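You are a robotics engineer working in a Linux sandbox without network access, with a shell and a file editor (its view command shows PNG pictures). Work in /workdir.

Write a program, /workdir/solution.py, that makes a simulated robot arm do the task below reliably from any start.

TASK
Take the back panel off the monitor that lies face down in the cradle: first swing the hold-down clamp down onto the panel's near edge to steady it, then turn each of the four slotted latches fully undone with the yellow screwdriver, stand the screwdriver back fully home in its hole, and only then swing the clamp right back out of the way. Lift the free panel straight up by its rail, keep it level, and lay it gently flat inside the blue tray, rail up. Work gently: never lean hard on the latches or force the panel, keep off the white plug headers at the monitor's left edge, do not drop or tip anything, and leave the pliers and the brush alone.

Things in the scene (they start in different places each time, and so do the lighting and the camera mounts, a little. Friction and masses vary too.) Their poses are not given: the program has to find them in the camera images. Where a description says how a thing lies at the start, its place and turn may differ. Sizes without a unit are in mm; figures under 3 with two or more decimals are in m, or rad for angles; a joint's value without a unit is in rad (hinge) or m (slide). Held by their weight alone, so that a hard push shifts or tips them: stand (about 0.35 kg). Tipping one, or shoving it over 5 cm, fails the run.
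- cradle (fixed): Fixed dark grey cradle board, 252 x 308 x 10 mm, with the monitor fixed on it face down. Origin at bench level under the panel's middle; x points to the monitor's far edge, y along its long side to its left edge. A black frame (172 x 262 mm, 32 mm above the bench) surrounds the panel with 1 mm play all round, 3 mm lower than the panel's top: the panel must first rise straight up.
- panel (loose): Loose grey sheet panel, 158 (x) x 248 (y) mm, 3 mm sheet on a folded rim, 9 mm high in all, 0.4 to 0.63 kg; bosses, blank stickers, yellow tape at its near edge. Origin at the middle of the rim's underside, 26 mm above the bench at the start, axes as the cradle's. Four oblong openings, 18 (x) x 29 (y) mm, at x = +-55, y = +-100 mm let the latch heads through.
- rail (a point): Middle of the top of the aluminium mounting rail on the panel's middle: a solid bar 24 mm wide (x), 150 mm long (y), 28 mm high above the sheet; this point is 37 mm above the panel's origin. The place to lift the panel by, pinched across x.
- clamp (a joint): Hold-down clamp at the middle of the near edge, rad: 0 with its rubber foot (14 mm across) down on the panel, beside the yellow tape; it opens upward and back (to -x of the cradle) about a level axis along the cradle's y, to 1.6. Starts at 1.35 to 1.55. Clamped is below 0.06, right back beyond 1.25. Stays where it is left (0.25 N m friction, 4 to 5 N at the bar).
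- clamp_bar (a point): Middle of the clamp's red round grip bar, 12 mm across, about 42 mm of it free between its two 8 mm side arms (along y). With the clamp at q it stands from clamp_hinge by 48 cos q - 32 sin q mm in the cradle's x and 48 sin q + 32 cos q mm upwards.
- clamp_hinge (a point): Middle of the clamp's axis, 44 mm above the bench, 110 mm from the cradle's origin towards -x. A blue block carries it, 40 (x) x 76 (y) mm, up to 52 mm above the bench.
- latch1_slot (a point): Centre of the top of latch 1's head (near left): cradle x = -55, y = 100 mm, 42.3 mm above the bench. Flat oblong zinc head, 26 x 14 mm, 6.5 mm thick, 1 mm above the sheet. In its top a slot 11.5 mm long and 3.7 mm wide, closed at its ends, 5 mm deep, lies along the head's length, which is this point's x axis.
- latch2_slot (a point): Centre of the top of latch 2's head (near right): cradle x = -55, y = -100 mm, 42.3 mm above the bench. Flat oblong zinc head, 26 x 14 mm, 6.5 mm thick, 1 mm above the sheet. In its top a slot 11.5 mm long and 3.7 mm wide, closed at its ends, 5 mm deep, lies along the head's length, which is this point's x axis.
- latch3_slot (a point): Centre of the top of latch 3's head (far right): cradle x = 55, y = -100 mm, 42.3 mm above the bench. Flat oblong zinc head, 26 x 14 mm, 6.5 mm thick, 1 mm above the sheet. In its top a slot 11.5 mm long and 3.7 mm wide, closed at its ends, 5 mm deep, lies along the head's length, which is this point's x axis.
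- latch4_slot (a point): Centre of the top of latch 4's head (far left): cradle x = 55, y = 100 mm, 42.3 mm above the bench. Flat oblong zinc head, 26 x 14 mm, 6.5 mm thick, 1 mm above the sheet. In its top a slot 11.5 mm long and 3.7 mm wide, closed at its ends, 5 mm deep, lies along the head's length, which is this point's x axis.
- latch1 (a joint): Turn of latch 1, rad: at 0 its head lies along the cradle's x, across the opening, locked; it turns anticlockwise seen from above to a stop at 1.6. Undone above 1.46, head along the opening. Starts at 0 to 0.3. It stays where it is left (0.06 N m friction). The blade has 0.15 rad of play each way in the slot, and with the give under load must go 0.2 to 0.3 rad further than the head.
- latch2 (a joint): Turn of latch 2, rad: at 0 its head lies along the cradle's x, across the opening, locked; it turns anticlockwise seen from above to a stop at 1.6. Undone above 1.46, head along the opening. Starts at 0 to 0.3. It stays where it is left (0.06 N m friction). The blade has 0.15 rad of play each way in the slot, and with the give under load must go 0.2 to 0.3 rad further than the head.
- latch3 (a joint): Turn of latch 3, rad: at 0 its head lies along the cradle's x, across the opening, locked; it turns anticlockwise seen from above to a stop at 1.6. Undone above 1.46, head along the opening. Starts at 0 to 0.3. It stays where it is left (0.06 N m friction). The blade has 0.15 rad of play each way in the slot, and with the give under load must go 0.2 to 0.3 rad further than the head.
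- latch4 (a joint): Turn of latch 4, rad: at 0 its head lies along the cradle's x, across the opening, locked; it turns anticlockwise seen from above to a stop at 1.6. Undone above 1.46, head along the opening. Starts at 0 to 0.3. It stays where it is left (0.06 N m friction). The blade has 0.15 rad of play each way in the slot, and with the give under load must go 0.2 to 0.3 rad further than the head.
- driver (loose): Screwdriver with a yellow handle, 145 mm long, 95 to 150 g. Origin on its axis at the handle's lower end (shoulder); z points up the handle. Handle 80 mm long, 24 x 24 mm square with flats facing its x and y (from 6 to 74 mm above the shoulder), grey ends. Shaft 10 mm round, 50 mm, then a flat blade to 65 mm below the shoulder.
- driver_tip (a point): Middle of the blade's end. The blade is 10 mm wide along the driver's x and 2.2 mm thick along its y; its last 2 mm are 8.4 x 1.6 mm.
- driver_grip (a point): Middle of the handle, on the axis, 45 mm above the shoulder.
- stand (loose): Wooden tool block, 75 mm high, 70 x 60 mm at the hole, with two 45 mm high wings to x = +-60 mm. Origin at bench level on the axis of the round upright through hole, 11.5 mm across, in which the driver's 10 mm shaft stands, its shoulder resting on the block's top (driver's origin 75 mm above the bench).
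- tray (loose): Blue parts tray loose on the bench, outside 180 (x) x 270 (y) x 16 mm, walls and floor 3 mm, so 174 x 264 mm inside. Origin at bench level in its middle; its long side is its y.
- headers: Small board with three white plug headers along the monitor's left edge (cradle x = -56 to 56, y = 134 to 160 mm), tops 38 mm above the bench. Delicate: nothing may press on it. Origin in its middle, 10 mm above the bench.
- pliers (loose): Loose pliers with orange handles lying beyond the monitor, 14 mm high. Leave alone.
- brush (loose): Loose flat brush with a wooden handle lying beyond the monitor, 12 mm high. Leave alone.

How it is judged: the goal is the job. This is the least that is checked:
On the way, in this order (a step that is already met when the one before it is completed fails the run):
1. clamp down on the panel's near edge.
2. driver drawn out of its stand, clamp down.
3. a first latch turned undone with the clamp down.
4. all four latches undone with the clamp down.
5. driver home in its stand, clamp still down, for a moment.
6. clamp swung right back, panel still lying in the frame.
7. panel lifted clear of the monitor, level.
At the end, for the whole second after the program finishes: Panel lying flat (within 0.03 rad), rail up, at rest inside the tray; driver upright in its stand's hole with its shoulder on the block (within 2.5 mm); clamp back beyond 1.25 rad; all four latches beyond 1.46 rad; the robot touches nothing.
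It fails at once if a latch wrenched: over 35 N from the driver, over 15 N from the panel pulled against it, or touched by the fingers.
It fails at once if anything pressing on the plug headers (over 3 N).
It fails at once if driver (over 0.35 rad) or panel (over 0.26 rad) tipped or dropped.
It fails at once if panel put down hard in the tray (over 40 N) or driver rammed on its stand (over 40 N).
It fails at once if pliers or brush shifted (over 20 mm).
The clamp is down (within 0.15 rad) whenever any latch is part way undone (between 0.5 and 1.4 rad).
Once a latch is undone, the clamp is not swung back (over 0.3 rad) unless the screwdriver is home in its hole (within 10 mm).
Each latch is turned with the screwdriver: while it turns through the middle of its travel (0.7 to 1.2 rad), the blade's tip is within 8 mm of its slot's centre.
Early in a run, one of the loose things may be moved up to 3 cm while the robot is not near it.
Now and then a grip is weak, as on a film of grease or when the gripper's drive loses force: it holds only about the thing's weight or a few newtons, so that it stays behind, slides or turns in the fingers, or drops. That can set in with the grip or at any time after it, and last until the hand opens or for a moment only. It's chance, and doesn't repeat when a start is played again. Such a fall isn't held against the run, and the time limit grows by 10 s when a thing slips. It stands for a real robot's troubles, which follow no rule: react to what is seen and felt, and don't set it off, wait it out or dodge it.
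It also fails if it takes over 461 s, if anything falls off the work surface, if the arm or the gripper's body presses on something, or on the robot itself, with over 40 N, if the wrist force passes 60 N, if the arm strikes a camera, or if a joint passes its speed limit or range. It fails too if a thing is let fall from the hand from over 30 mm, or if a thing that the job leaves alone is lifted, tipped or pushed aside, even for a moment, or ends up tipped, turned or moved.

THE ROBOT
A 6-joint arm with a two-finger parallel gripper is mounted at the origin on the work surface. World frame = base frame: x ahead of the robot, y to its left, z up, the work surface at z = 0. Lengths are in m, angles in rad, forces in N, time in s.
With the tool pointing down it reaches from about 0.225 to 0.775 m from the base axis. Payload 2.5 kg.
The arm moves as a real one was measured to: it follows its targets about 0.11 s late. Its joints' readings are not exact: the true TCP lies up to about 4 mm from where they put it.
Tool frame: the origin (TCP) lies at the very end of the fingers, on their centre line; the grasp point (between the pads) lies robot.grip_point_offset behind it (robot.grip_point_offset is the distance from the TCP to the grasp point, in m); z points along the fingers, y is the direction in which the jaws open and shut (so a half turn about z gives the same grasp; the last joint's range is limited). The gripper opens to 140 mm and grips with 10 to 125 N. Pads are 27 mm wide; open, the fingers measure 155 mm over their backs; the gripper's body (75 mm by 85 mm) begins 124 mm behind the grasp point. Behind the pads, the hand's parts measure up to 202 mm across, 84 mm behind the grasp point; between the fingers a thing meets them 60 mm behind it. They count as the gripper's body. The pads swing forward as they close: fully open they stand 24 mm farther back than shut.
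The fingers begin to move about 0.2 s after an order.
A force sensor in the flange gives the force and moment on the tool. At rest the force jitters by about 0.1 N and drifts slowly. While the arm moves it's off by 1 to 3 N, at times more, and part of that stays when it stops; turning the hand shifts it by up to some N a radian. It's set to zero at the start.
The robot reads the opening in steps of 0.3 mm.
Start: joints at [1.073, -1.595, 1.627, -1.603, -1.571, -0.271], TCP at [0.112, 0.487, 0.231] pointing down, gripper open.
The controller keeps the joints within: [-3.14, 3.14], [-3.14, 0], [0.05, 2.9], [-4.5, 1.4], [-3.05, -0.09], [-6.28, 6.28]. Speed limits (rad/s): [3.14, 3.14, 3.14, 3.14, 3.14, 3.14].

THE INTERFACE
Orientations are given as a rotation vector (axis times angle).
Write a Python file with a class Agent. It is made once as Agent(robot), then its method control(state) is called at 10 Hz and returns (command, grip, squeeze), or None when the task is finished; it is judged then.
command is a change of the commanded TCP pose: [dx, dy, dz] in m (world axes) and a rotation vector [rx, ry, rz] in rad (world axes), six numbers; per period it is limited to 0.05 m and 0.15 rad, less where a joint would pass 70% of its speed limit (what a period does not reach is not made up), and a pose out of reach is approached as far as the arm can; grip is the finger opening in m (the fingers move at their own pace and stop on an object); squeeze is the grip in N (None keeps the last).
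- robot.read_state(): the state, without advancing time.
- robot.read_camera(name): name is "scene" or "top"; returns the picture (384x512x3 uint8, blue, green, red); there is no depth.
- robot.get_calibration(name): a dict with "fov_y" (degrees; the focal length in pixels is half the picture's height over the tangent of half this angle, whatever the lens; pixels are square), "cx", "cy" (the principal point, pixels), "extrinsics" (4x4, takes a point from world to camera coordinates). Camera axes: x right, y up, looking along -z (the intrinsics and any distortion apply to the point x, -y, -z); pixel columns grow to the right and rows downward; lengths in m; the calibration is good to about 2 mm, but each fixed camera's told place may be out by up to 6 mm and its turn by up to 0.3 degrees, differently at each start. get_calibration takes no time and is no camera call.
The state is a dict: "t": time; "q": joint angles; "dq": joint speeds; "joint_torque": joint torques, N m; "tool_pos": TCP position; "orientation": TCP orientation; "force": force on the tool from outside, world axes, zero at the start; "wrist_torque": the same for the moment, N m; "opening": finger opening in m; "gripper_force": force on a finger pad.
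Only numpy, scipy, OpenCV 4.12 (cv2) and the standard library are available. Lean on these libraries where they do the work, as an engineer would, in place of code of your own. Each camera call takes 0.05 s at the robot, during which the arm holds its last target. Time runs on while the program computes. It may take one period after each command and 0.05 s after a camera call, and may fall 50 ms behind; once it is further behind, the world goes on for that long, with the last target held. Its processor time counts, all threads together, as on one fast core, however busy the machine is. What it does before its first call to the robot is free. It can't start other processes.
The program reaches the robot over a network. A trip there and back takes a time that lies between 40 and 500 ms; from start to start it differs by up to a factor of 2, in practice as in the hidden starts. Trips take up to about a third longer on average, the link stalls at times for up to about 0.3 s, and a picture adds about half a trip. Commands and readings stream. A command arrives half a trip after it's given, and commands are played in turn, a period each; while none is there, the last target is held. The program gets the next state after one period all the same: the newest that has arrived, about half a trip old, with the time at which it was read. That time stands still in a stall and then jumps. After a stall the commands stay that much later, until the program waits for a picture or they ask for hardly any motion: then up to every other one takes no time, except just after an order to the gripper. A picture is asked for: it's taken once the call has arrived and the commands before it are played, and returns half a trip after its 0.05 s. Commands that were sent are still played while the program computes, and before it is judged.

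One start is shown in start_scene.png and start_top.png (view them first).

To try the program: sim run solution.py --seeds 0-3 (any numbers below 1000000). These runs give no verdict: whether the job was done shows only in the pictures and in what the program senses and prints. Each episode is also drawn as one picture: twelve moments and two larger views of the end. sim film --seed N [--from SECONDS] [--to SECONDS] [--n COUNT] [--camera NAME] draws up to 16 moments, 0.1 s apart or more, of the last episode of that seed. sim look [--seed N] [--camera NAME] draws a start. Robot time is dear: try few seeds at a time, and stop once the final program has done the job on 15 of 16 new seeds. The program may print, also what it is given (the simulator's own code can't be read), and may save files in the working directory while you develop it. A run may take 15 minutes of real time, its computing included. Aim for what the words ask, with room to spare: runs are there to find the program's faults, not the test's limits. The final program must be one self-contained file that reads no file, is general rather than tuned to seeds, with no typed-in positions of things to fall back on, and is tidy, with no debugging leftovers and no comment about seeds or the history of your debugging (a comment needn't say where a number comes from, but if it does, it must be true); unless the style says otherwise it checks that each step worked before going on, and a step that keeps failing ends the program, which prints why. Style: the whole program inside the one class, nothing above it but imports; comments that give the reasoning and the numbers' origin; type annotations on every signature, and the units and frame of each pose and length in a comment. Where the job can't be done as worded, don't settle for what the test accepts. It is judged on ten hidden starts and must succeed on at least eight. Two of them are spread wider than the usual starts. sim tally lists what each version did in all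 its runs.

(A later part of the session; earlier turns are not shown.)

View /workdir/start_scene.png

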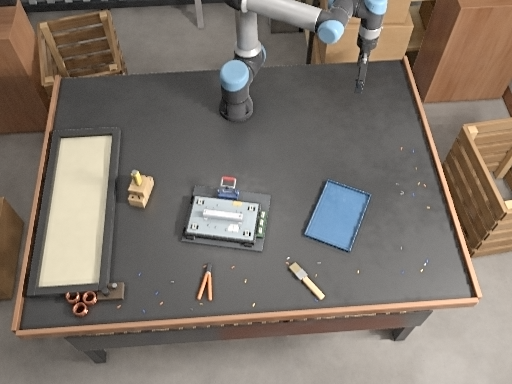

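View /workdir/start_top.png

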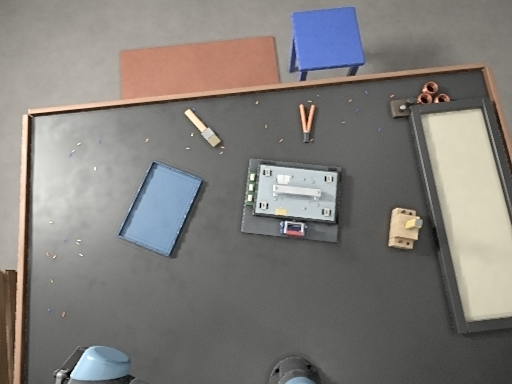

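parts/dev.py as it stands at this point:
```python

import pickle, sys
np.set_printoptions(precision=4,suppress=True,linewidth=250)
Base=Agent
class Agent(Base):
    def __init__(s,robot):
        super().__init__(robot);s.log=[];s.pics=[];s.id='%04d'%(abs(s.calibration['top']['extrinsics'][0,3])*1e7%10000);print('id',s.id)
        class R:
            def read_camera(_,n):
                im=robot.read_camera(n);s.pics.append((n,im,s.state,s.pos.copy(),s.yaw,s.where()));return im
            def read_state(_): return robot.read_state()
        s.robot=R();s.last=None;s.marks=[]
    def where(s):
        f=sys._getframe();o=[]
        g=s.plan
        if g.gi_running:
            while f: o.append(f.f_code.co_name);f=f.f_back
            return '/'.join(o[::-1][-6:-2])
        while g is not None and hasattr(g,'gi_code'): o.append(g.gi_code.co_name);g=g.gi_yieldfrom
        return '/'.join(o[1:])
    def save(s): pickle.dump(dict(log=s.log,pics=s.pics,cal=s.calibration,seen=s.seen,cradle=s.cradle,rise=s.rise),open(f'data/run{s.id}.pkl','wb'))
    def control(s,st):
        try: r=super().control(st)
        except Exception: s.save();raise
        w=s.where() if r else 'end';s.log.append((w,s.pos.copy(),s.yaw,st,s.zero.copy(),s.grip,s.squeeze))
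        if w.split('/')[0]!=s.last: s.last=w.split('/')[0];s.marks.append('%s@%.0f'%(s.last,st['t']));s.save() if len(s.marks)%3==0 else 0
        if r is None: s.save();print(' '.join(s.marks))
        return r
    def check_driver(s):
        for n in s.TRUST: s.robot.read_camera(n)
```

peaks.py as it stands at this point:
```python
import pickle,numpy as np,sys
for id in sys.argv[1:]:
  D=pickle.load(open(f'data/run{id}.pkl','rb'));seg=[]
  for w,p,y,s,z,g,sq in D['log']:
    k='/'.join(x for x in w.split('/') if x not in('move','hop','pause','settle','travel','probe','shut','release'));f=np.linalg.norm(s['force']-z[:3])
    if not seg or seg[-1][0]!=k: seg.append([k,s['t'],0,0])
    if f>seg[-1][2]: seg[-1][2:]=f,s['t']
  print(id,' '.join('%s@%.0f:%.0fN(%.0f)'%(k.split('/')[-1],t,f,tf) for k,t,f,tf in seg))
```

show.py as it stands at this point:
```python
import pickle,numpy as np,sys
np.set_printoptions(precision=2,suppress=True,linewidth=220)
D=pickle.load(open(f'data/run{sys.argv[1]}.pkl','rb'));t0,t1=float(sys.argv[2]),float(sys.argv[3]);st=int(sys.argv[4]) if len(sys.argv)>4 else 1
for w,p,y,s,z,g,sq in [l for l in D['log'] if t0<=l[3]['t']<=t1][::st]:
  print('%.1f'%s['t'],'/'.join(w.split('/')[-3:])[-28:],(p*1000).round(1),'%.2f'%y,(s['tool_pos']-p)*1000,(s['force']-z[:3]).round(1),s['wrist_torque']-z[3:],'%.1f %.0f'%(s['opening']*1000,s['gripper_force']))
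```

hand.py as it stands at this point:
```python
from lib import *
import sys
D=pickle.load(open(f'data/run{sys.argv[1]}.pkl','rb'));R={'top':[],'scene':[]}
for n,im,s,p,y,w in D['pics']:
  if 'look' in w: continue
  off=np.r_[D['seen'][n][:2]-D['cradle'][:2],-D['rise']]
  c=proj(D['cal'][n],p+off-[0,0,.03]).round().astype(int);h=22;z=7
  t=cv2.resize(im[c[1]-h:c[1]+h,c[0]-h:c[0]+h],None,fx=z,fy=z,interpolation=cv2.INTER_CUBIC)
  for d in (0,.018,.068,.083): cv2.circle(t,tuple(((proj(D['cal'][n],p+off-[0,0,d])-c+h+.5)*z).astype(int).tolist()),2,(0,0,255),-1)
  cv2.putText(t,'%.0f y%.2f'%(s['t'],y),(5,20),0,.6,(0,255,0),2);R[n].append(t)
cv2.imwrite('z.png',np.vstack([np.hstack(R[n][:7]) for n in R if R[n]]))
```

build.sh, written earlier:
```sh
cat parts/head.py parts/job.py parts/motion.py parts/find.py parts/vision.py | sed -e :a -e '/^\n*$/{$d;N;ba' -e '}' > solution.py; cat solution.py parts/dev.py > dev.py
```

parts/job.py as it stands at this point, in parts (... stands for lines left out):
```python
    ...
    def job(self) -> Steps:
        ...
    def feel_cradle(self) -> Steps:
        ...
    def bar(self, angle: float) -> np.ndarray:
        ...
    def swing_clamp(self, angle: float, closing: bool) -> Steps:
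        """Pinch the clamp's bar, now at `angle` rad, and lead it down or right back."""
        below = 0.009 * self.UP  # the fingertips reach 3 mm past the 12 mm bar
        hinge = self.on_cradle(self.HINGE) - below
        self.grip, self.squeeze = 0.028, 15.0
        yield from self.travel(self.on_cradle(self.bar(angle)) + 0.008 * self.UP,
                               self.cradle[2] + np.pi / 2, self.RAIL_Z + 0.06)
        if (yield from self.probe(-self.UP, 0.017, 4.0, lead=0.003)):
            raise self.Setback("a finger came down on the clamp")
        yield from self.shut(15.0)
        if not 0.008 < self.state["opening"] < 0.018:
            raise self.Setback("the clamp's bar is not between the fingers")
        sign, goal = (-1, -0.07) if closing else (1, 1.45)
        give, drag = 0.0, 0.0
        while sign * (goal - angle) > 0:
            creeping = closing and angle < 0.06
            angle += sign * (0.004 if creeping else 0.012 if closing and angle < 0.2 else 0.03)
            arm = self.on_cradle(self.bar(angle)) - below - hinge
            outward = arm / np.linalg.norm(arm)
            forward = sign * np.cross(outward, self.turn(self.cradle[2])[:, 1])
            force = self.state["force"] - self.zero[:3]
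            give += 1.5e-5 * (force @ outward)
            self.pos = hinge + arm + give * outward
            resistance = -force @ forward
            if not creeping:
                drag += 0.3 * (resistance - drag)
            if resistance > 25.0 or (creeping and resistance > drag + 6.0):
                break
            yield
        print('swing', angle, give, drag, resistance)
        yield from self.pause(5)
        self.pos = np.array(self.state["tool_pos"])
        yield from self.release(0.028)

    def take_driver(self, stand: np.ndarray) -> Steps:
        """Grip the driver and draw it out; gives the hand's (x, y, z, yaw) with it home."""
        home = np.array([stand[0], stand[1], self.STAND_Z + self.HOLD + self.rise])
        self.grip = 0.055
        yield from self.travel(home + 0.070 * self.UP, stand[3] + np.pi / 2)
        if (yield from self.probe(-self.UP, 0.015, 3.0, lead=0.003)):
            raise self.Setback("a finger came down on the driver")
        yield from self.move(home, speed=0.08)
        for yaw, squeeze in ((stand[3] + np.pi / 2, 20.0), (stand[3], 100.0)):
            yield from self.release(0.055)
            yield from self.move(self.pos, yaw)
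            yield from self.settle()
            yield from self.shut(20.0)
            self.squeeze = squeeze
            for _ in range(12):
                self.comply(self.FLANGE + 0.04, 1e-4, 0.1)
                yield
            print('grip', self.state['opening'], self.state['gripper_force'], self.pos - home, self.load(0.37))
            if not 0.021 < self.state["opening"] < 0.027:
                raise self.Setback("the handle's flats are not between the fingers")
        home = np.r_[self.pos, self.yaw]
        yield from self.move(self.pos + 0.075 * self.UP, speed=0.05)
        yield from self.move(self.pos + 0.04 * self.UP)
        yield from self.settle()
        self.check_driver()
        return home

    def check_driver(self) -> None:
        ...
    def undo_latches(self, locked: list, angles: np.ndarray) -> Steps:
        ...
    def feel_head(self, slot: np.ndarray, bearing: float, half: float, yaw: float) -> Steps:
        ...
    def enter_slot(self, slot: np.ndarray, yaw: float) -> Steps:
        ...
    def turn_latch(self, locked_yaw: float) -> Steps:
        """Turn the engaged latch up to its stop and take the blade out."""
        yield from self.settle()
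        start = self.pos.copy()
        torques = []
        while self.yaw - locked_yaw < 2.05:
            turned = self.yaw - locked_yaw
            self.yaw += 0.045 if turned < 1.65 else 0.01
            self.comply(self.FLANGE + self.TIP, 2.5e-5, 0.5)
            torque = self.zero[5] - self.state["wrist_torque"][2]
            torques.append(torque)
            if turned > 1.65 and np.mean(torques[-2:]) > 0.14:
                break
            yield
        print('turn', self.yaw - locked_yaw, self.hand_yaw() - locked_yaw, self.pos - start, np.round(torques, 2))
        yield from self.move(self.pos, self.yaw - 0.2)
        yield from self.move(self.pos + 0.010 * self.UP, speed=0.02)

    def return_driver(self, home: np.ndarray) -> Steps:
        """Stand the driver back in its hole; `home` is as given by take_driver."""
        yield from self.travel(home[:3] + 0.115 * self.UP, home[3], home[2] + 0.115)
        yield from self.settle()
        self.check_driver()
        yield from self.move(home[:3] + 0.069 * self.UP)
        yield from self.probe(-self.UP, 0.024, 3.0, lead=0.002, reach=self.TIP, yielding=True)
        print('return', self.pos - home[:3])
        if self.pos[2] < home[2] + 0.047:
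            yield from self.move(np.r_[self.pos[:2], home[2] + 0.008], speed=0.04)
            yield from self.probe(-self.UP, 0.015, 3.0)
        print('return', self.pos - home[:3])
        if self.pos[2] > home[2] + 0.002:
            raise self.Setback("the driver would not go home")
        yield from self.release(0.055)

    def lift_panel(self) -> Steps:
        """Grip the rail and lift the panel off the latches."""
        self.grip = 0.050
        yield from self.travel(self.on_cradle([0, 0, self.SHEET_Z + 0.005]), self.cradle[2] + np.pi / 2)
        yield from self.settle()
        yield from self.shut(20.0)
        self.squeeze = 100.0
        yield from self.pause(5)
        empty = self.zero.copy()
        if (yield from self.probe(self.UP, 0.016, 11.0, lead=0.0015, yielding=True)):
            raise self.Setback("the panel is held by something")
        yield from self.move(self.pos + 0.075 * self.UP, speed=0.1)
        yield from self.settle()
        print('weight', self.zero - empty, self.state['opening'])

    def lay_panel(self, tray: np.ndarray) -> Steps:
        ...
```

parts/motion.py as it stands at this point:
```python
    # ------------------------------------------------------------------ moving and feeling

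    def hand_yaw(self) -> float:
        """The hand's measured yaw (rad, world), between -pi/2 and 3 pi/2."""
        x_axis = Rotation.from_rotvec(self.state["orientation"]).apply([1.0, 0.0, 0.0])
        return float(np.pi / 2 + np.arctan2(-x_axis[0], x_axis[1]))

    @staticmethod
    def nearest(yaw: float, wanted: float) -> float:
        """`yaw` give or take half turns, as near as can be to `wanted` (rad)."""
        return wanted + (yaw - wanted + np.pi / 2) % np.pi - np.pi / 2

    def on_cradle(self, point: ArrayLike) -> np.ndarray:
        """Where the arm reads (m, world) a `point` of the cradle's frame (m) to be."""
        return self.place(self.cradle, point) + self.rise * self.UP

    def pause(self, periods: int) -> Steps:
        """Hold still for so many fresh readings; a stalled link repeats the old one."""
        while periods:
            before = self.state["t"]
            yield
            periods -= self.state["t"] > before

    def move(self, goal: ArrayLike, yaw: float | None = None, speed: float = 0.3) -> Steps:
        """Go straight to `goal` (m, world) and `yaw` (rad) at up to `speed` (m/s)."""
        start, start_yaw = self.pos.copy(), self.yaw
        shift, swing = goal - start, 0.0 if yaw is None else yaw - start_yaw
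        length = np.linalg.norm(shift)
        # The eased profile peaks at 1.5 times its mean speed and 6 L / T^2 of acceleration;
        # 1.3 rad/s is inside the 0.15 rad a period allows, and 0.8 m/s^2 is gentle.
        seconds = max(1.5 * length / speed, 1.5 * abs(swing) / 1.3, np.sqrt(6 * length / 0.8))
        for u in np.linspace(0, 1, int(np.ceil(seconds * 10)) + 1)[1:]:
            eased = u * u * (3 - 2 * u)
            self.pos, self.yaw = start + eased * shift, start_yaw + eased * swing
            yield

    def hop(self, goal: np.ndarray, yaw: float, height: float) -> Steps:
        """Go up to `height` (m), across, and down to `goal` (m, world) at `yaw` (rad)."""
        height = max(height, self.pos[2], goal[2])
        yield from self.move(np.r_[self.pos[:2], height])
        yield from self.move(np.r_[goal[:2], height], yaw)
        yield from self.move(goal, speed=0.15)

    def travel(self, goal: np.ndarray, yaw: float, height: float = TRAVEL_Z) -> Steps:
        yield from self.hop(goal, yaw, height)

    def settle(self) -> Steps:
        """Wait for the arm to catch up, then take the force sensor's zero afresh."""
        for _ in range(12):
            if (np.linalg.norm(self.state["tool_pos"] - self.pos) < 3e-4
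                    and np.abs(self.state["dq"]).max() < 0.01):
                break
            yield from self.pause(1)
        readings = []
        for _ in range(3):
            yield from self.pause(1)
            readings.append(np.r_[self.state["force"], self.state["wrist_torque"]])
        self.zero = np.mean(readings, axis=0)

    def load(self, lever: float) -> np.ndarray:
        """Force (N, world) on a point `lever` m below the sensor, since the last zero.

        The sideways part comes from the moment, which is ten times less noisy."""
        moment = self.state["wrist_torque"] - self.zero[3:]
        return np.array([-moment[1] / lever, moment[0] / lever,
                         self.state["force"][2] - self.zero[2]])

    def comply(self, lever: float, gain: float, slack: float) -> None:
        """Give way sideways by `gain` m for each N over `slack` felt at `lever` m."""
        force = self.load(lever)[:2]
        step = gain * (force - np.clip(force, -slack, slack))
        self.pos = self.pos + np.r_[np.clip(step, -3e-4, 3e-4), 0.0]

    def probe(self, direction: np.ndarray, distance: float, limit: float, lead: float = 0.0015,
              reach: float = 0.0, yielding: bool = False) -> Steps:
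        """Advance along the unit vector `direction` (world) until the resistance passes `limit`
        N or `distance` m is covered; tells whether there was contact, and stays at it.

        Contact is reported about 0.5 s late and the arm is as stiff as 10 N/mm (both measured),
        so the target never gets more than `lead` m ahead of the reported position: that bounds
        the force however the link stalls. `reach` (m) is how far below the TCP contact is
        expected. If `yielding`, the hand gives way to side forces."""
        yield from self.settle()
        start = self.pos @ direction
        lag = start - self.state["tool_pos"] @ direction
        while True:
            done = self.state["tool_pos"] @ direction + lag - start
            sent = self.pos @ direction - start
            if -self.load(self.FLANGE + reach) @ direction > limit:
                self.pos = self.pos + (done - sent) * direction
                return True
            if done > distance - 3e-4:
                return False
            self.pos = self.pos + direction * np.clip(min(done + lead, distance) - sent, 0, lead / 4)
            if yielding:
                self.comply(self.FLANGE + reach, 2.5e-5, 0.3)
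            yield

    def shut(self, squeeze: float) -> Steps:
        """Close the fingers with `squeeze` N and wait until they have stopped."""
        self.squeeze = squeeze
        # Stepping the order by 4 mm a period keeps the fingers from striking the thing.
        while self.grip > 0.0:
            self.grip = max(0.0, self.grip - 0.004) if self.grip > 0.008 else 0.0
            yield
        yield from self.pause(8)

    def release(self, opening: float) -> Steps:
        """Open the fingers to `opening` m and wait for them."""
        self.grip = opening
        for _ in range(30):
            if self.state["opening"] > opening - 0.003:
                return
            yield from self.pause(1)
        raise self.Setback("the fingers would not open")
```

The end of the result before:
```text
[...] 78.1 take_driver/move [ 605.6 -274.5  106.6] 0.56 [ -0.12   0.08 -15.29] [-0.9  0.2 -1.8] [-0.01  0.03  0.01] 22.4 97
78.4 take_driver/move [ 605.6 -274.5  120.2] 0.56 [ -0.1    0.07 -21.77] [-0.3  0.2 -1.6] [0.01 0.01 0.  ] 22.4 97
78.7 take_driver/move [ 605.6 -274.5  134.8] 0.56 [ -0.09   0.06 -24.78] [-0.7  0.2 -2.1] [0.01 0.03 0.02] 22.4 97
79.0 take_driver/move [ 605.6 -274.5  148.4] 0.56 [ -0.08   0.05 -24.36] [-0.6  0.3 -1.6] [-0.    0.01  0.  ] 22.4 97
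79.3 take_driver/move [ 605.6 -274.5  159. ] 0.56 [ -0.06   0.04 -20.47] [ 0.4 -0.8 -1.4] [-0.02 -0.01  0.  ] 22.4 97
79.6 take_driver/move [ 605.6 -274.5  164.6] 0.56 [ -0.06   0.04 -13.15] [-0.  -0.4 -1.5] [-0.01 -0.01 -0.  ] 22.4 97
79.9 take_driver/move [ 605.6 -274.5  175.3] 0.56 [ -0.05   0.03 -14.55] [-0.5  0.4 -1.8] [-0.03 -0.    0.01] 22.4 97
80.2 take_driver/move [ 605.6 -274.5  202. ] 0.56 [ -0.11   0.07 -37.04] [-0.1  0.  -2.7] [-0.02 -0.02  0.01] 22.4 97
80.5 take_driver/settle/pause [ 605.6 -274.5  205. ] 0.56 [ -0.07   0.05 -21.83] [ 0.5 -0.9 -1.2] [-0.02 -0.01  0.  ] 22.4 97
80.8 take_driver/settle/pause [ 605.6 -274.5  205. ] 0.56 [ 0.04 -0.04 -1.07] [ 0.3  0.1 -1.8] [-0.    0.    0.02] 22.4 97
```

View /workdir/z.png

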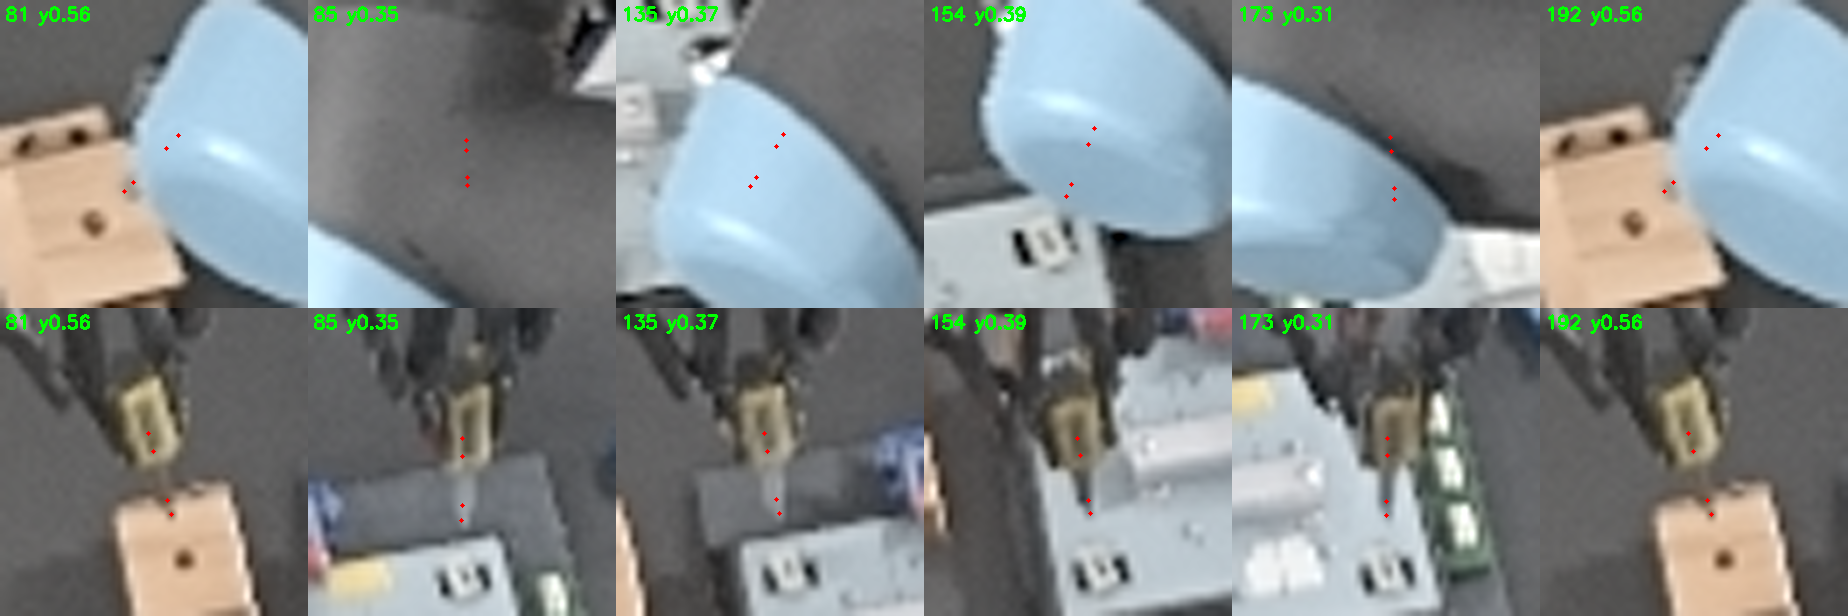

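```bash
cd /workdir; python3 - <<'E'
import re
j=open('parts/job.py').read()
j=j.replace('''        below = 0.009 * self.UP  # the fingertips reach 3 mm past the 12 mm bar''','''        below = 0.012 * self.UP  # the fingertips reach 6 mm past the 12 mm bar''')
j=j.replace("self.probe(-self.UP, 0.017, 4.0, lead=0.003)","self.probe(-self.UP, 0.020, 4.0, lead=0.003)")
j=j.replace('''            creeping = closing and angle < 0.06
            angle += sign * (0.004 if creeping else 0.012 if closing and angle < 0.2 else 0.03)
''','''            creeping = closing and angle < 0.07
            angle += sign * (0.002 if creeping else np.interp(angle, [0.07, 0.25, 1.0, 1.3], [0.004, 0.03, 0.03, 0.012]))
''').replace("give += 1.5e-5 * (force @ outward)","give = np.clip(give + 2e-5 * (force @ outward), -0.003, 0.006)").replace("drag + 6.0","drag + 4.0").replace("yield from self.pause(5)\n        self.pos = np.array(self.state[\"tool_pos\"])","self.pos = np.array(self.state[\"tool_pos\"]) if closing else self.pos\n        yield from self.pause(3)").replace("yield from self.shut(15.0)","yield from self.shut(10.0)")
j=j.replace('''        yield from self.shut(20.0)
        self.squeeze = 100.0
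        yield from self.pause(5)
        empty = self.zero.copy()
        if (yield from self.probe(self.UP, 0.016, 11.0, lead=0.0015, yielding=True)):''','''        yield from self.shut(60.0)
        empty = self.zero.copy()
        if (yield from self.probe(self.UP, 0.016, 10.0, lead=0.0018, yielding=True, tare=False)):''')
j=j.replace("self.yaw += 0.045 if turned < 1.65 else 0.01","self.yaw += 0.05 if turned < 1.7 else 0.02").replace("< 2.05:","< 2.02:")
j=j.replace("print('turn', self.yaw - locked_yaw, self.hand_yaw() - locked_yaw, self.pos - start, np.round(torques, 2))","print('turn', self.yaw - locked_yaw, self.pos - start, np.round([np.mean(torques[k:k+5]) for k in range(0,len(torques),5)], 3))")
j=j.replace("self.probe(-self.UP, 0.015, 3.0)","self.probe(-self.UP, 0.015, 3.0, lead=0.0012)")
open('parts/job.py','w').write(j)
m=open('parts/motion.py').read()
m=m.replace('''yielding: bool = False) -> Steps:''','''yielding: bool = False, tare: bool = True) -> Steps:''').replace('''        yield from self.settle()
        start = self.pos @ direction
        lag = start - self.state["tool_pos"] @ direction
''','''        if tare:
            yield from self.settle()
        start = self.pos @ direction
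''').replace('''@ direction + lag - start''','''@ direction - start''').replace("if done > distance - 3e-4:","if done > distance - 0.6 * lead and sent > distance - 1e-6:")
open('parts/motion.py','w').write(m)
E
sh build.sh; time sim run dev.py --seeds 1-4
```

```text
seed 1: ran (267.01 s, 3.67 s of it while the program computed)
  peaks (forces smoothed over 0.04 s; joint_speed as a share of its limit): {'wrist_N': 17.56, 'joint_speed': 0.48}
  printed:
    id 8072
    red 117.64635848999023
    cradle [0.623  0.0371 0.0663] -0.002953105076649379 {'top': array([ 0.0046, -0.0096, -0.0003]), 'scene': array([-0.007 , -0.0035,  0.0004])}
    swing 0.05723903282186191 0.0038693676082169576 5.146888726644526 10.8272968579891
    red 104.43738174438477
    clamp -0.01999999999999999
    latches [ 0.0291  0.2758  0.2199 -0.0137]
    grip 0.02373 19.42632257938385 [-0.0001  0.      0.    ] [ 0.1522 -0.0377  0.532 ]
    grip 0.022374 97.68545866012573 [-0.0001 -0.0001  0.    ] [0.0491 0.3675 2.7358]
    top [0.     0.     0.0005]
    head 0.000312821184707871 0.015755929955907397
    head 0.00029781207222861865 0.03510145141001217
    depth 0.0049363106029233494
    0 bias [0.0003 0.0003 0.0005]
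    turn 2.0293437167588086 [-0.0003  0.      0.    ] [-0.002 -0.002  0.051  0.047  0.045  0.065  0.066  0.074  0.074  0.084]
    depth 0.004981852056875277
    1 bias [0.0003 0.0003 0.0005]
    turn 2.024386399574191 [-0.0004  0.0001  0.    ] [0.002 0.    0.041 0.058 0.059 0.071 0.081 0.086 0.087]
    depth 0.005527134276569187
    2 bias [0.0002 0.0003 0.    ]
    turn 2.022448220273225 [-0.0005  0.0001  0.    ] [-0.003  0.014  0.053  0.059  0.062  0.069  0.074  0.098  0.089  0.088]
    depth 0.004913444088895311
    3 bias [0.0002 0.0003 0.0001]
    turn 2.030000000000001 [-0.0003  0.      0.    ] [ 0.003 -0.004  0.046  0.044  0.046  0.054  0.063  0.068  0.078  0.085]
    return [0.    0.    0.045]
    return [0.     0.     0.0003]
    latches [1.5706 1.5652 1.5762 1.5609]
    swing 1.453069250497209 0.005691764295394284 6.408412863081416 6.515863351520021
    red 119.21152114868164
    clamp 1.4800000000000002
    weight [-0.1627  0.2861 -6.1561 -0.0128 -0.0055  0.0003] 0.021357
    laid [0.     0.     0.0002]
    look@0 feel_cradle@0 swing_clamp@30 look@46 take_driver@51 undo_latches@79 return_driver@177 look@196 swing_clamp@203 look@225 lift_panel@230 lay_panel@249 look@260 end@264
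seed 2: ran (276.34 s, 3.08 s of it while the program computed)
  peaks (forces smoothed over 0.04 s; joint_speed as a share of its limit): {'wrist_N': 24.69, 'joint_speed': 0.48}
  printed:
    id 7912
    red 120.23828125
    cradle [ 0.5689 -0.0358 -0.2528] -0.002721066609950723 {'top': array([-0.008 , -0.0009,  0.0007]), 'scene': array([-0.0016, -0.0098, -0.001 ])}
    swing 0.01788531574350713 0.0019231597064249737 6.635002994826795 11.532129892500938
    red 110.00967025756836
    clamp 1.3877787807814457e-17
    latches [0.0133 0.0464 0.0777 0.1123]
    grip 0.024069 19.675076007843018 [-0.0001  0.      0.    ] [ 0.1883 -0.035   1.0737]
    grip 0.022374 97.5818395614624 [-0.     -0.0001  0.    ] [ 0.3629 -0.3315  2.0959]
    top [0.     0.     0.0001]
    head -0.0001513193599464828 0.01581625870477222
    head 0.00014727554379015927 0.0350612534052213
    depth 0.004852620156534135
    0 bias [ 0.0001 -0.0002  0.0002]
    turn 2.0275007166512453 [0. 0. 0.] [-0.     0.007  0.06   0.065  0.06   0.054  0.047  0.046  0.042  0.035]
    depth 0.004896215557307307
    1 bias [ 0.0001 -0.0002  0.0003]
    turn 2.0222761659491315 [0.     0.0002 0.    ] [0.004 0.01  0.059 0.063 0.059 0.055 0.049 0.045 0.048 0.049]
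    depth 0.005434535792075673
    2 bias [ 0.0001 -0.0002 -0.0001]
    turn 2.0257810493106883 [0.     0.0001 0.    ] [0.005 0.001 0.06  0.066 0.058 0.054 0.052 0.041 0.044 0.033]
    depth 0.005166161177059356
    3 bias [ 0.0001 -0.0002 -0.0003]
    turn 2.021712881349193 [0. 0. 0.] [0.006 0.01  0.022 0.066 0.067 0.059 0.056 0.046 0.045 0.052]
    return [0.    0.    0.045]
    return [0.     0.     0.0002]
    latches [1.5844 1.606  1.6409 1.6136]
    swing 1.453069250497209 0.005639541674139189 7.03568826719079 7.136438144560099
    red 120.41315841674805
    clamp 1.5200000000000002
    weight [ 1.0189 -0.01   -6.0228  0.0029  0.0186  0.0065] 0.021357
    laid [0.     0.     0.0004]
    look@0 feel_cradle@0 swing_clamp@31 look@50 take_driver@56 undo_latches@83 return_driver@185 look@205 swing_clamp@211 look@233 lift_panel@238 lay_panel@258 look@270 end@273
seed 3: ran (209.9 s, 2.19 s of it while the program computed)
  peaks (forces smoothed over 0.04 s; joint_speed as a share of its limit): {'wrist_N': 23.57, 'joint_speed': 0.46}
  printed:
    id 1944
    red 130.54138565063477
    cradle [ 0.5782 -0.1095  0.0771] -0.0028804531217339613 {'top': array([-0.0023,  0.0042,  0.0008]), 'scene': array([-0.0041,  0.0016, -0.0012])}
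    swing 0.0005761843965008118 0.001013886873965861 5.945456575549478 10.64293542014809
    red 120.17578887939453
    clamp -0.01999999999999999
    latches [0.0308 0.25   0.1828 0.0647]
    grip 0.02373 19.46651816368103 [-0.  0.  0.] [0.0794 0.0079 0.3906]
    grip 0.022374 97.52557039260864 [-0.  0.  0.] [ 0.1364 -0.1844  1.9122]
    top [0.     0.     0.0046]
    head 0.00021549842559314943 0.01605088194554331
    head 0.0005462653257293504 0.03513194208315573
    depth 0.004827777779191383
    0 bias [0.0005 0.0003 0.0047]
    turn 2.0306066431015024 [-0.0002  0.0001  0.    ] [0.004 0.013 0.069 0.074 0.063 0.066 0.068 0.06  0.054 0.05 ]
    depth 0.005322206280622133
    1 bias [0.0005 0.0003 0.0044]
    turn 2.024984133857311 [-0.0005  0.0004  0.    ] [0.001 0.004 0.056 0.056 0.059 0.051 0.057 0.054 0.049]
    depth 0.005437867300534888
    2 bias [0.0005 0.0003 0.004 ]
    turn 2.0246106753852033 [-0.0005  0.0002  0.    ] [0.001 0.011 0.063 0.062 0.06  0.064 0.052 0.051 0.051 0.053]
    depth 0.004831356260918962
    3 bias [0.0005 0.0003 0.0041]
    turn 2.0360483000069824 [-0.0003 -0.      0.    ] [-0.005  0.012  0.06   0.058  0.061  0.053  0.059  0.05   0.054  0.045]
    return [0.    0.    0.045]
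    return [0.     0.     0.0044]
    Stopped at 208 s: the driver would not go home
    look@0 feel_cradle@0 swing_clamp@34 look@55 take_driver@61 undo_latches@89 return_driver@191 end@208
seed 4: ran (306.72 s, 2.72 s of it while the program computed)
  peaks (forces smoothed over 0.04 s; joint_speed as a share of its limit): {'wrist_N': 24.8, 'joint_speed': 0.48}
  printed:
    id 3661
    red 127.51464080810547
    cradle [ 0.6157 -0.0695 -0.5629] -0.002847504127345031 {'top': array([0.0049, 0.0003, 0.0022]), 'scene': array([ 0.0071, -0.0002, -0.0033])}
    swing 0.011239032821861871 0.0018015409836098875 5.441026744185074 10.63065467415361
    red 125.4972038269043
    clamp 0.020000000000000018
    latches [0.0858 0.0871 0.1954 0.2116]
    grip 0.02373 19.476574659347534 [-0.  0.  0.] [-0.0725  0.0602 -0.1751]
    grip 0.022374 97.4385416507721 [-0.     -0.0001  0.    ] [ 0.1793 -0.1967  2.203 ]
    top [ 0.      0.     -0.0002]
    head 3.727588800809655e-05 0.015741544492260742
    head -6.59369656004407e-05 0.03509150400462152
    depth 0.004868482900976481
    0 bias [-0.      0.0001 -0.    ]
    turn 2.021832367203505 [-0.0001  0.      0.    ] [0.007 0.006 0.045 0.058 0.046 0.039 0.029 0.028 0.023 0.021]
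    depth 0.004568677675720473
    1 bias [-0.      0.0001  0.0004]
    turn 2.0228600683112408 [0. 0. 0.] [0.001 0.004 0.046 0.046 0.037 0.029 0.02  0.02  0.014 0.004]
    depth 0.005510517417092228
    2 bias [-0.      0.0001 -0.0001]
    turn 2.0340842968759762 [0. 0. 0.] [-0.007 -0.002  0.044  0.044  0.043  0.028  0.023  0.02   0.01   0.013]
    depth 0.005333529691535041
    3 bias [-0.0001  0.0001 -0.0004]
    turn 2.026227535308024 [-0.0001  0.      0.    ] [0.001 0.011 0.039 0.05  0.041 0.031 0.033 0.023 0.02 ]
    return [0.    0.    0.045]
    return [0.     0.     0.0002]
    latches [1.6124 1.5996 1.6085 1.6378]
    swing 1.453069250497209 0.0053873458007180925 6.800029517396051 6.445488219421493
    red 120.27367782592773
    clamp 1.5000000000000002
    weight [ 0.3322  0.3034 -6.4603  0.0126 -0.005   0.0059] 0.021357
    laid [0.     0.     0.0008]
    look@0 feel_cradle@0 swing_clamp@41 look@61 take_driver@67 undo_latches@96 return_driver@207 look@229 swing_clamp@236 look@259 lift_panel@265 lay_panel@287 look@299 end@304
seed 1 drawn, picture: /workdir/pics/film_20_1.png
seed 2 drawn, picture: /workdir/pics/film_20_2.png
seed 3 drawn, picture: /workdir/pics/film_20_3.png
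seed 4 drawn, picture: /workdir/pics/film_20_4.png
4 run

real	7m45.038s
user	0m0.033s
sys	0m0.009s
```

View /workdir/pics/film_20_4.png

```bash
cd /workdir; python3 peaks.py 8072 7912 1944 3661; python3 show.py 1944 83 90 2; python3 hand.py 1944; python3 show.py 3661 185 195 3
```

View /workdir/z.png

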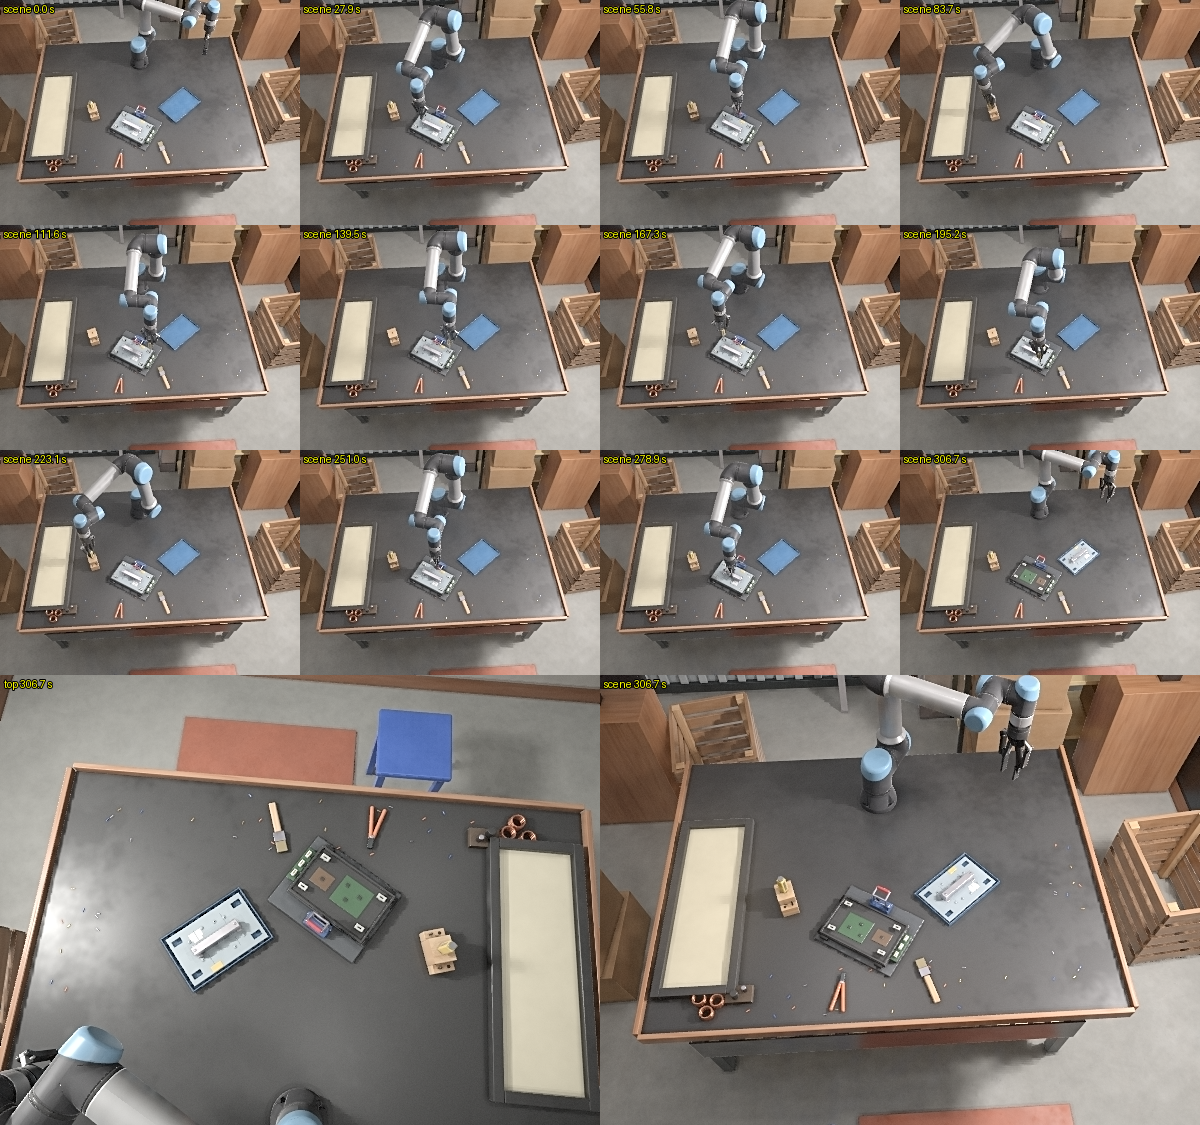

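```text
8072 look@0:0N(0) feel_cradle@0:12N(13) swing_clamp@30:27N(31) look@46:3N(48) take_driver@51:6N(71) undo_latches@79:3N(86) feel_head@89:10N(90) enter_slot@117:5N(121) turn_latch@122:11N(122) undo_latches@128:6N(129) enter_slot@132:4N(138) turn_latch@138:11N(138) undo_latches@144:5N(145) enter_slot@148:5N(154) turn_latch@154:10N(154) undo_latches@160:6N(161) enter_slot@164:3N(170) turn_latch@170:9N(170) return_driver@177:11N(196) look@196:3N(198) swing_clamp@203:16N(221) look@225:2N(227) lift_panel@230:7N(247) lay_panel@249:14N(259) look@260:7N(261) end@264:0N(264)
7912 look@0:0N(0) feel_cradle@0:17N(14) swing_clamp@31:25N(41) look@50:3N(54) take_driver@56:4N(83) undo_latches@83:3N(87) feel_head@94:11N(94) enter_slot@122:4N(128) turn_latch@128:12N(128) undo_latches@134:3N(137) enter_slot@138:5N(144) turn_latch@145:13N(145) undo_latches@151:3N(152) enter_slot@155:4N(162) turn_latch@162:11N(162) undo_latches@168:3N(170) enter_slot@172:3N(178) turn_latch@178:10N(179) return_driver@185:15N(204) look@205:3N(208) swing_clamp@211:17N(230) look@233:2N(236) lift_panel@238:17N(247) lay_panel@258:22N(269) look@270:7N(271) end@273:0N(273)
1944 look@0:0N(0) feel_cradle@0:14N(14) swing_clamp@34:23N(44) look@55:3N(58) take_driver@61:3N(66) undo_latches@89:3N(92) feel_head@98:11N(98) enter_slot@128:3N(133) turn_latch@133:11N(134) undo_latches@140:3N(142) enter_slot@144:3N(150) turn_latch@150:11N(151) undo_latches@157:3N(159) enter_slot@161:3N(167) turn_latch@167:9N(167) undo_latches@174:2N(174) enter_slot@178:4N(184) turn_latch@184:11N(184) return_driver@191:3N(193) end@208:5N(208)
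3661 look@0:0N(0) feel_cradle@0:14N(15) swing_clamp@41:24N(52) look@61:3N(64) take_driver@67:4N(89) undo_latches@96:5N(100) feel_head@108:9N(109) enter_slot@140:4N(146) turn_latch@146:11N(147) undo_latches@153:5N(154) enter_slot@157:4N(164) turn_latch@164:12N(164) undo_latches@171:5N(172) enter_slot@174:4N(182) turn_latch@182:10N(183) undo_latches@189:5N(191) enter_slot@193:3N(200) turn_latch@200:9N(201) return_driver@207:15N(229) look@229:2N(231) swing_clamp@236:18N(255) look@259:3N(261) lift_panel@265:16N(274) lay_panel@287:26N(299) look@299:8N(302) end@304:0N(304)
83.0 take_driver/shut [ 493.4 -327.1   90.1] 0.22 [-0.  0. -0.] [ 0.3  0.2 -0.1] [ 0.    0.   -0.01] 43.1 0
83.2 take_driver/shut [ 493.4 -327.1   90.1] 0.22 [-0.01  0.   -0.  ] [-0.  -0.4 -0.1] [ 0.    0.01 -0.01] 34.9 0
83.4 take_driver/shut/pause [ 493.4 -327.1   90.1] 0.22 [-0.01  0.   -0.  ] [-0.2 -0.2 -0.1] [ 0.01 -0.01 -0.  ] 27.1 0
83.6 take_driver/shut/pause [ 493.4 -327.1   90.1] 0.22 [ 0.01 -0.    0.04] [-0.2  0.2  0.6] [0.07 0.04 0.  ] 23.7 19
83.8 take_driver/shut/pause [ 493.4 -327.1   90.1] 0.22 [ 0.01 -0.    0.04] [-0.3  0.2  0.2] [0.07 0.04 0.  ] 23.7 19
84.0 take_driver/shut/pause [ 493.4 -327.1   90.1] 0.22 [ 0.01 -0.01  0.05] [-0.2  0.   0.7] [0.06 0.03 0.  ] 23.7 19
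84.2 take_driver [ 493.4 -327.1   90.1] 0.22 [ 0.01 -0.01  0.04] [-0.   0.5  0.3] [ 0.05  0.05 -0.  ] 23.7 19
84.4 take_driver [ 493.4 -327.    90.1] 0.22 [ 0.02 -0.02  0.05] [-0.1  0.   0.3] [ 0.06  0.05 -0.01] 23.7 19
84.6 take_driver [ 493.4 -327.    90.1] 0.22 [ 0.02 -0.04  0.04] [-0.3  0.3  0.5] [0.07 0.04 0.01] 23.7 19
84.8 take_driver [ 493.4 -327.    90.1] 0.22 [ 0.12 -0.16  0.23] [ 0.1 -0.2  2. ] [-0.03 -0.01 -0.  ] 22.4 98
85.0 take_driver [ 493.4 -327.    90.1] 0.22 [ 0.12 -0.15  0.23] [0.1 0.  2.4] [-0.05 -0.03 -0.01] 22.4 98
85.2 take_driver [ 493.4 -327.    90.1] 0.22 [ 0.11 -0.12  0.23] [ 0.2 -0.2  2.2] [-0.07 -0.05 -0.  ] 22.4 98
85.4 take_driver/move [ 493.4 -327.1   90.5] 0.22 [ 0.11 -0.11 -0.18] [ 0.  -0.2  1.9] [-0.07 -0.05 -0.  ] 22.4 98
85.6 take_driver/move [ 493.4 -327.1   93.6] 0.22 [ 0.11 -0.11 -3.27] [-0.  -0.2  2.5] [-0.06 -0.05 -0.01] 22.4 98
85.8 take_driver/move [ 493.4 -327.1   99.2] 0.22 [ 0.11 -0.13 -8.86] [ 0.1 -0.2  2.2] [-0.03 -0.03 -0.01] 22.4 98
86.0 take_driver/move [ 493.4 -327.1  106.7] 0.22 [ -0.04   0.03 -16.28] [ 0.1  0.  -1.6] [ 0.02  0.01 -0.  ] 22.4 97
86.2 take_driver/move [ 493.4 -327.1  115.6] 0.22 [ -0.1    0.1  -22.72] [ 0.2  0.4 -2. ] [-0.  0.  0.] 22.4 97
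86.4 take_driver/move [ 493.4 -327.1  125.2] 0.22 [ -0.09   0.09 -27.13] [ 0.9  0.5 -1.6] [ 0.01 -0.01  0.  ] 22.4 99
86.6 take_driver/move [ 493.4 -327.1  134.9] 0.22 [ -0.09   0.09 -29.68] [-0.4 -0.8 -2.8] [0.01 0.01 0.  ] 22.4 98
86.8 take_driver/move [ 493.4 -327.1  144.2] 0.22 [ -0.07   0.07 -30.34] [ 0.6 -0.8 -1.9] [-0.01  0.01 -0.  ] 22.4 98
87.0 take_driver/move [ 493.4 -327.1  152.5] 0.22 [ -0.07   0.07 -29.12] [ 0.7 -0.5 -2.3] [ 0.   -0.   -0.01] 22.4 98
87.2 take_driver/move [ 493.4 -327.1  159.1] 0.22 [ -0.06   0.06 -26.02] [ 1.2 -0.4 -0.7] [-0.   -0.01 -0.01] 22.4 98
87.4 take_driver/move [ 493.4 -327.1  163.5] 0.22 [ -0.05   0.06 -21.05] [ 0.6 -0.8 -1.4] [ 0.01 -0.02 -0.01] 22.4 98
87.6 take_driver/move [ 493.4 -327.1  165.1] 0.22 [ -0.05   0.05 -14.2 ] [ 0.3 -1.  -1.3] [-0.01 -0.   -0.  ] 22.4 98
87.8 take_driver/move [ 493.4 -327.1  175.5] 0.22 [ -0.05   0.05 -17.64] [ 1.1 -0.4 -1.7] [-0.   -0.02 -0.  ] 22.4 98
88.0 take_driver/move [ 493.4 -327.1  194.7] 0.22 [ -0.05   0.05 -32.1 ] [ 0.4  0.  -2.4] [0.02 0.01 0.  ] 22.4 98
88.2 take_driver/move [ 493.4 -327.1  205.1] 0.22 [ -0.07   0.07 -40.21] [ 0.7 -0.1 -2.7] [ 0.01  0.   -0.01] 22.4 98
88.4 take_driver/settle/pause [ 493.4 -327.1  205.1] 0.22 [ -0.13   0.14 -32.08] [-0.6 -0.7 -1.9] [ 0.   -0.01 -0.01] 22.4 98
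88.6 take_driver/settle/pause [ 493.4 -327.1  205.1] 0.22 [ -0.02   0.01 -13.95] [ 1.  -0.5 -0.8] [-0.01 -0.01  0.  ] 22.4 98
88.8 take_driver/settle/pause [ 493.4 -327.1  205.1] 0.22 [ 0.04 -0.04 -1.48] [ 0.6 -0.6 -1.6] [-0. -0. -0.] 22.4 98
89.0 take_driver/settle/pause [ 493.4 -327.1  205.1] 0.22 [-0.03  0.03 -0.15] [ 0.8 -0.4 -2. ] [-0.01 -0.   -0.01] 22.4 98
89.2 take_driver/settle/pause [ 493.4 -327.1  205.1] 0.22 [-0.06  0.06 -0.16] [ 0.7 -0.7 -2.2] [-0.01  0.    0.  ] 22.4 98
185.0 undo_latches/turn_latch [ 608.8 -183.4  118. ] 0.62 [-0.1   0.13 -0.16] [-2.3 -0.9  0.9] [ 0.19  0.13 -0.04] 22.4 98
185.3 undo_latches/turn_latch [ 608.8 -183.4  118. ] 0.77 [-0.12  0.12 -0.16] [-2.  -1.3  0.7] [ 0.14  0.17 -0.05] 22.4 98
185.6 undo_latches/turn_latch [ 608.8 -183.4  118. ] 0.92 [-0.12  0.09 -0.16] [-2.2 -0.7 -0. ] [ 0.08  0.19 -0.04] 22.4 98
185.9 undo_latches/turn_latch [ 608.8 -183.4  118. ] 1.07 [-0.13  0.07 -0.16] [-2.2 -1.3  1.5] [ 0.02  0.2  -0.03] 22.4 98
186.2 undo_latches/turn_latch [ 608.8 -183.4  118. ] 1.19 [-0.13  0.05 -0.15] [-1.7 -2.5  1.1] [-0.04  0.18 -0.02] 22.4 98
186.5 undo_latches/turn_latch [ 608.8 -183.4  118. ] 1.25 [-0.13  0.04 -0.15] [-2.2 -2.9  0.8] [-0.09  0.19 -0.03] 22.4 98
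186.8 undo_latches/turn_latch [ 608.8 -183.4  118. ] 1.31 [-0.12  0.01 -0.15] [-1.4 -3.4  0.3] [-0.16  0.15 -0.01] 22.4 98
187.1 undo_latches/turn_latch [ 608.8 -183.4  118. ] 1.37 [-0.13  0.01 -0.15] [-1.4 -2.7  0.7] [-0.16  0.14 -0.01] 22.4 98
187.4 undo_latches/turn_latch [ 608.8 -183.4  118. ] 1.43 [-0.13 -0.   -0.15] [-1.4 -3.8  0.8] [-0.19  0.13 -0.01] 22.4 98
187.7 undo_latches/turn_latch/move [ 608.8 -183.4  118. ] 1.42 [-0.12  0.   -0.15] [-1.9 -3.7  0.4] [-0.2   0.13 -0.01] 22.4 98
188.0 undo_latches/turn_latch/move [ 608.8 -183.4  118.5] 1.27 [-0.1   0.01 -0.56] [-1.6 -2.8  1.4] [-0.12  0.09 -0.06] 22.4 98
188.3 undo_latches/turn_latch/move [ 608.8 -183.4  123. ] 1.27 [-0.1   0.03 -5.13] [-1.3 -3.7  1.4] [-0.11  0.07 -0.05] 22.4 98
188.6 undo_latches/turn_latch/move [ 608.8 -183.4  127.6] 1.27 [-0.11  0.05 -9.6 ] [-1.7 -3.1 -1. ] [-0.16 -0.06  0.02] 22.4 98
188.9 travel/hop/move [ 608.8 -183.4  138.8] 1.27 [ -0.1    0.05 -17.28] [-1.4 -2.8  0.1] [-0.1   0.05  0.04] 22.4 98
189.2 travel/hop/move [ 608.8 -183.4  171.6] 1.27 [ -0.07   0.04 -45.02] [-0.9 -2.9 -0.4] [-0.08  0.03  0.04] 22.4 98
189.5 travel/hop/move [ 609.7 -182.   182.3] 1.26 [ -1.07  -1.25 -49.63] [-1.1 -3.4 -1. ] [-0.09  0.05  0.05] 22.4 98
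189.8 travel/hop/move [ 621.  -164.   182.3] 1.08 [-12.21 -19.33 -19.1 ] [-1.3 -2.5  0.2] [-0.07  0.05  0.04] 22.4 98
190.1 travel/hop/move [ 641.6 -131.4  182.3] 0.77 [-32.43 -51.46  -0.48] [-0.9 -3.5  0.5] [-0.13  0.04  0.05] 22.4 98
190.4 travel/hop/move [666.4 -92.1 182.3] 0.39 [-49.11 -77.75  -0.13] [-2.  -3.6  1.2] [-0.14  0.06  0.05] 22.4 98
190.7 travel/hop/move [690.3 -54.2 182.3] 0.02 [-54.44 -86.28  -0.12] [-1.8 -3.4  1.4] [-0.11  0.06  0.05] 22.4 98
191.0 travel/hop/move [708.4 -25.6 182.3] -0.26 [-48.42 -76.78  -0.12] [-1.6 -1.3  0.7] [-0.06  0.04  0.04] 22.4 98
191.3 travel/hop/move [715.6 -14.2 182.3] -0.37 [-31.06 -49.23  -0.14] [-1.3  0.6  1.8] [-0.02  0.03  0.01] 22.4 98
191.6 undo_latches/settle/pause [715.6 -14.2 182.3] -0.37 [-11.19 -17.64  -0.17] [-0.5 -0.1 -0.4] [0.02 0.01 0.01] 22.4 98
191.9 undo_latches/settle/pause [715.6 -14.2 182.3] -0.37 [-0.97 -1.31 -0.22] [0.2 0.5 0.5] [ 0.04 -0.02  0.  ] 22.4 98
192.2 undo_latches/settle/pause [715.6 -14.2 182.3] -0.37 [-0.09  0.03 -0.17] [0.4 0.4 0.5] [ 0.01 -0.    0.  ] 22.4 98
192.5 enter_slot/hop/move [715.6 -14.2 182.3] -0.37 [-0.09  0.02 -0.17] [ 0.2 -0.2  0.1] [ 0. -0.  0.] 22.4 98
194.3 enter_slot/hop/move [715.6 -14.2 159.5] -0.37 [-0.09  0.02 22.66] [ 0.2 -0.2 -0.2] [0.01 0.   0.  ] 22.4 98
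194.7 enter_slot/hop/move [715.6 -14.2 127.6] -0.37 [-0.08  0.02 54.62] [ 0.2 -0.1  0.1] [-0.01  0.    0.  ] 22.4 98
194.9 probe/settle/pause [715.6 -14.2 124.3] -0.37 [ 0.09 -0.02 43.32] [-0.9 -0.4  1.3] [ 0.    0.01 -0.  ] 22.4 98
```

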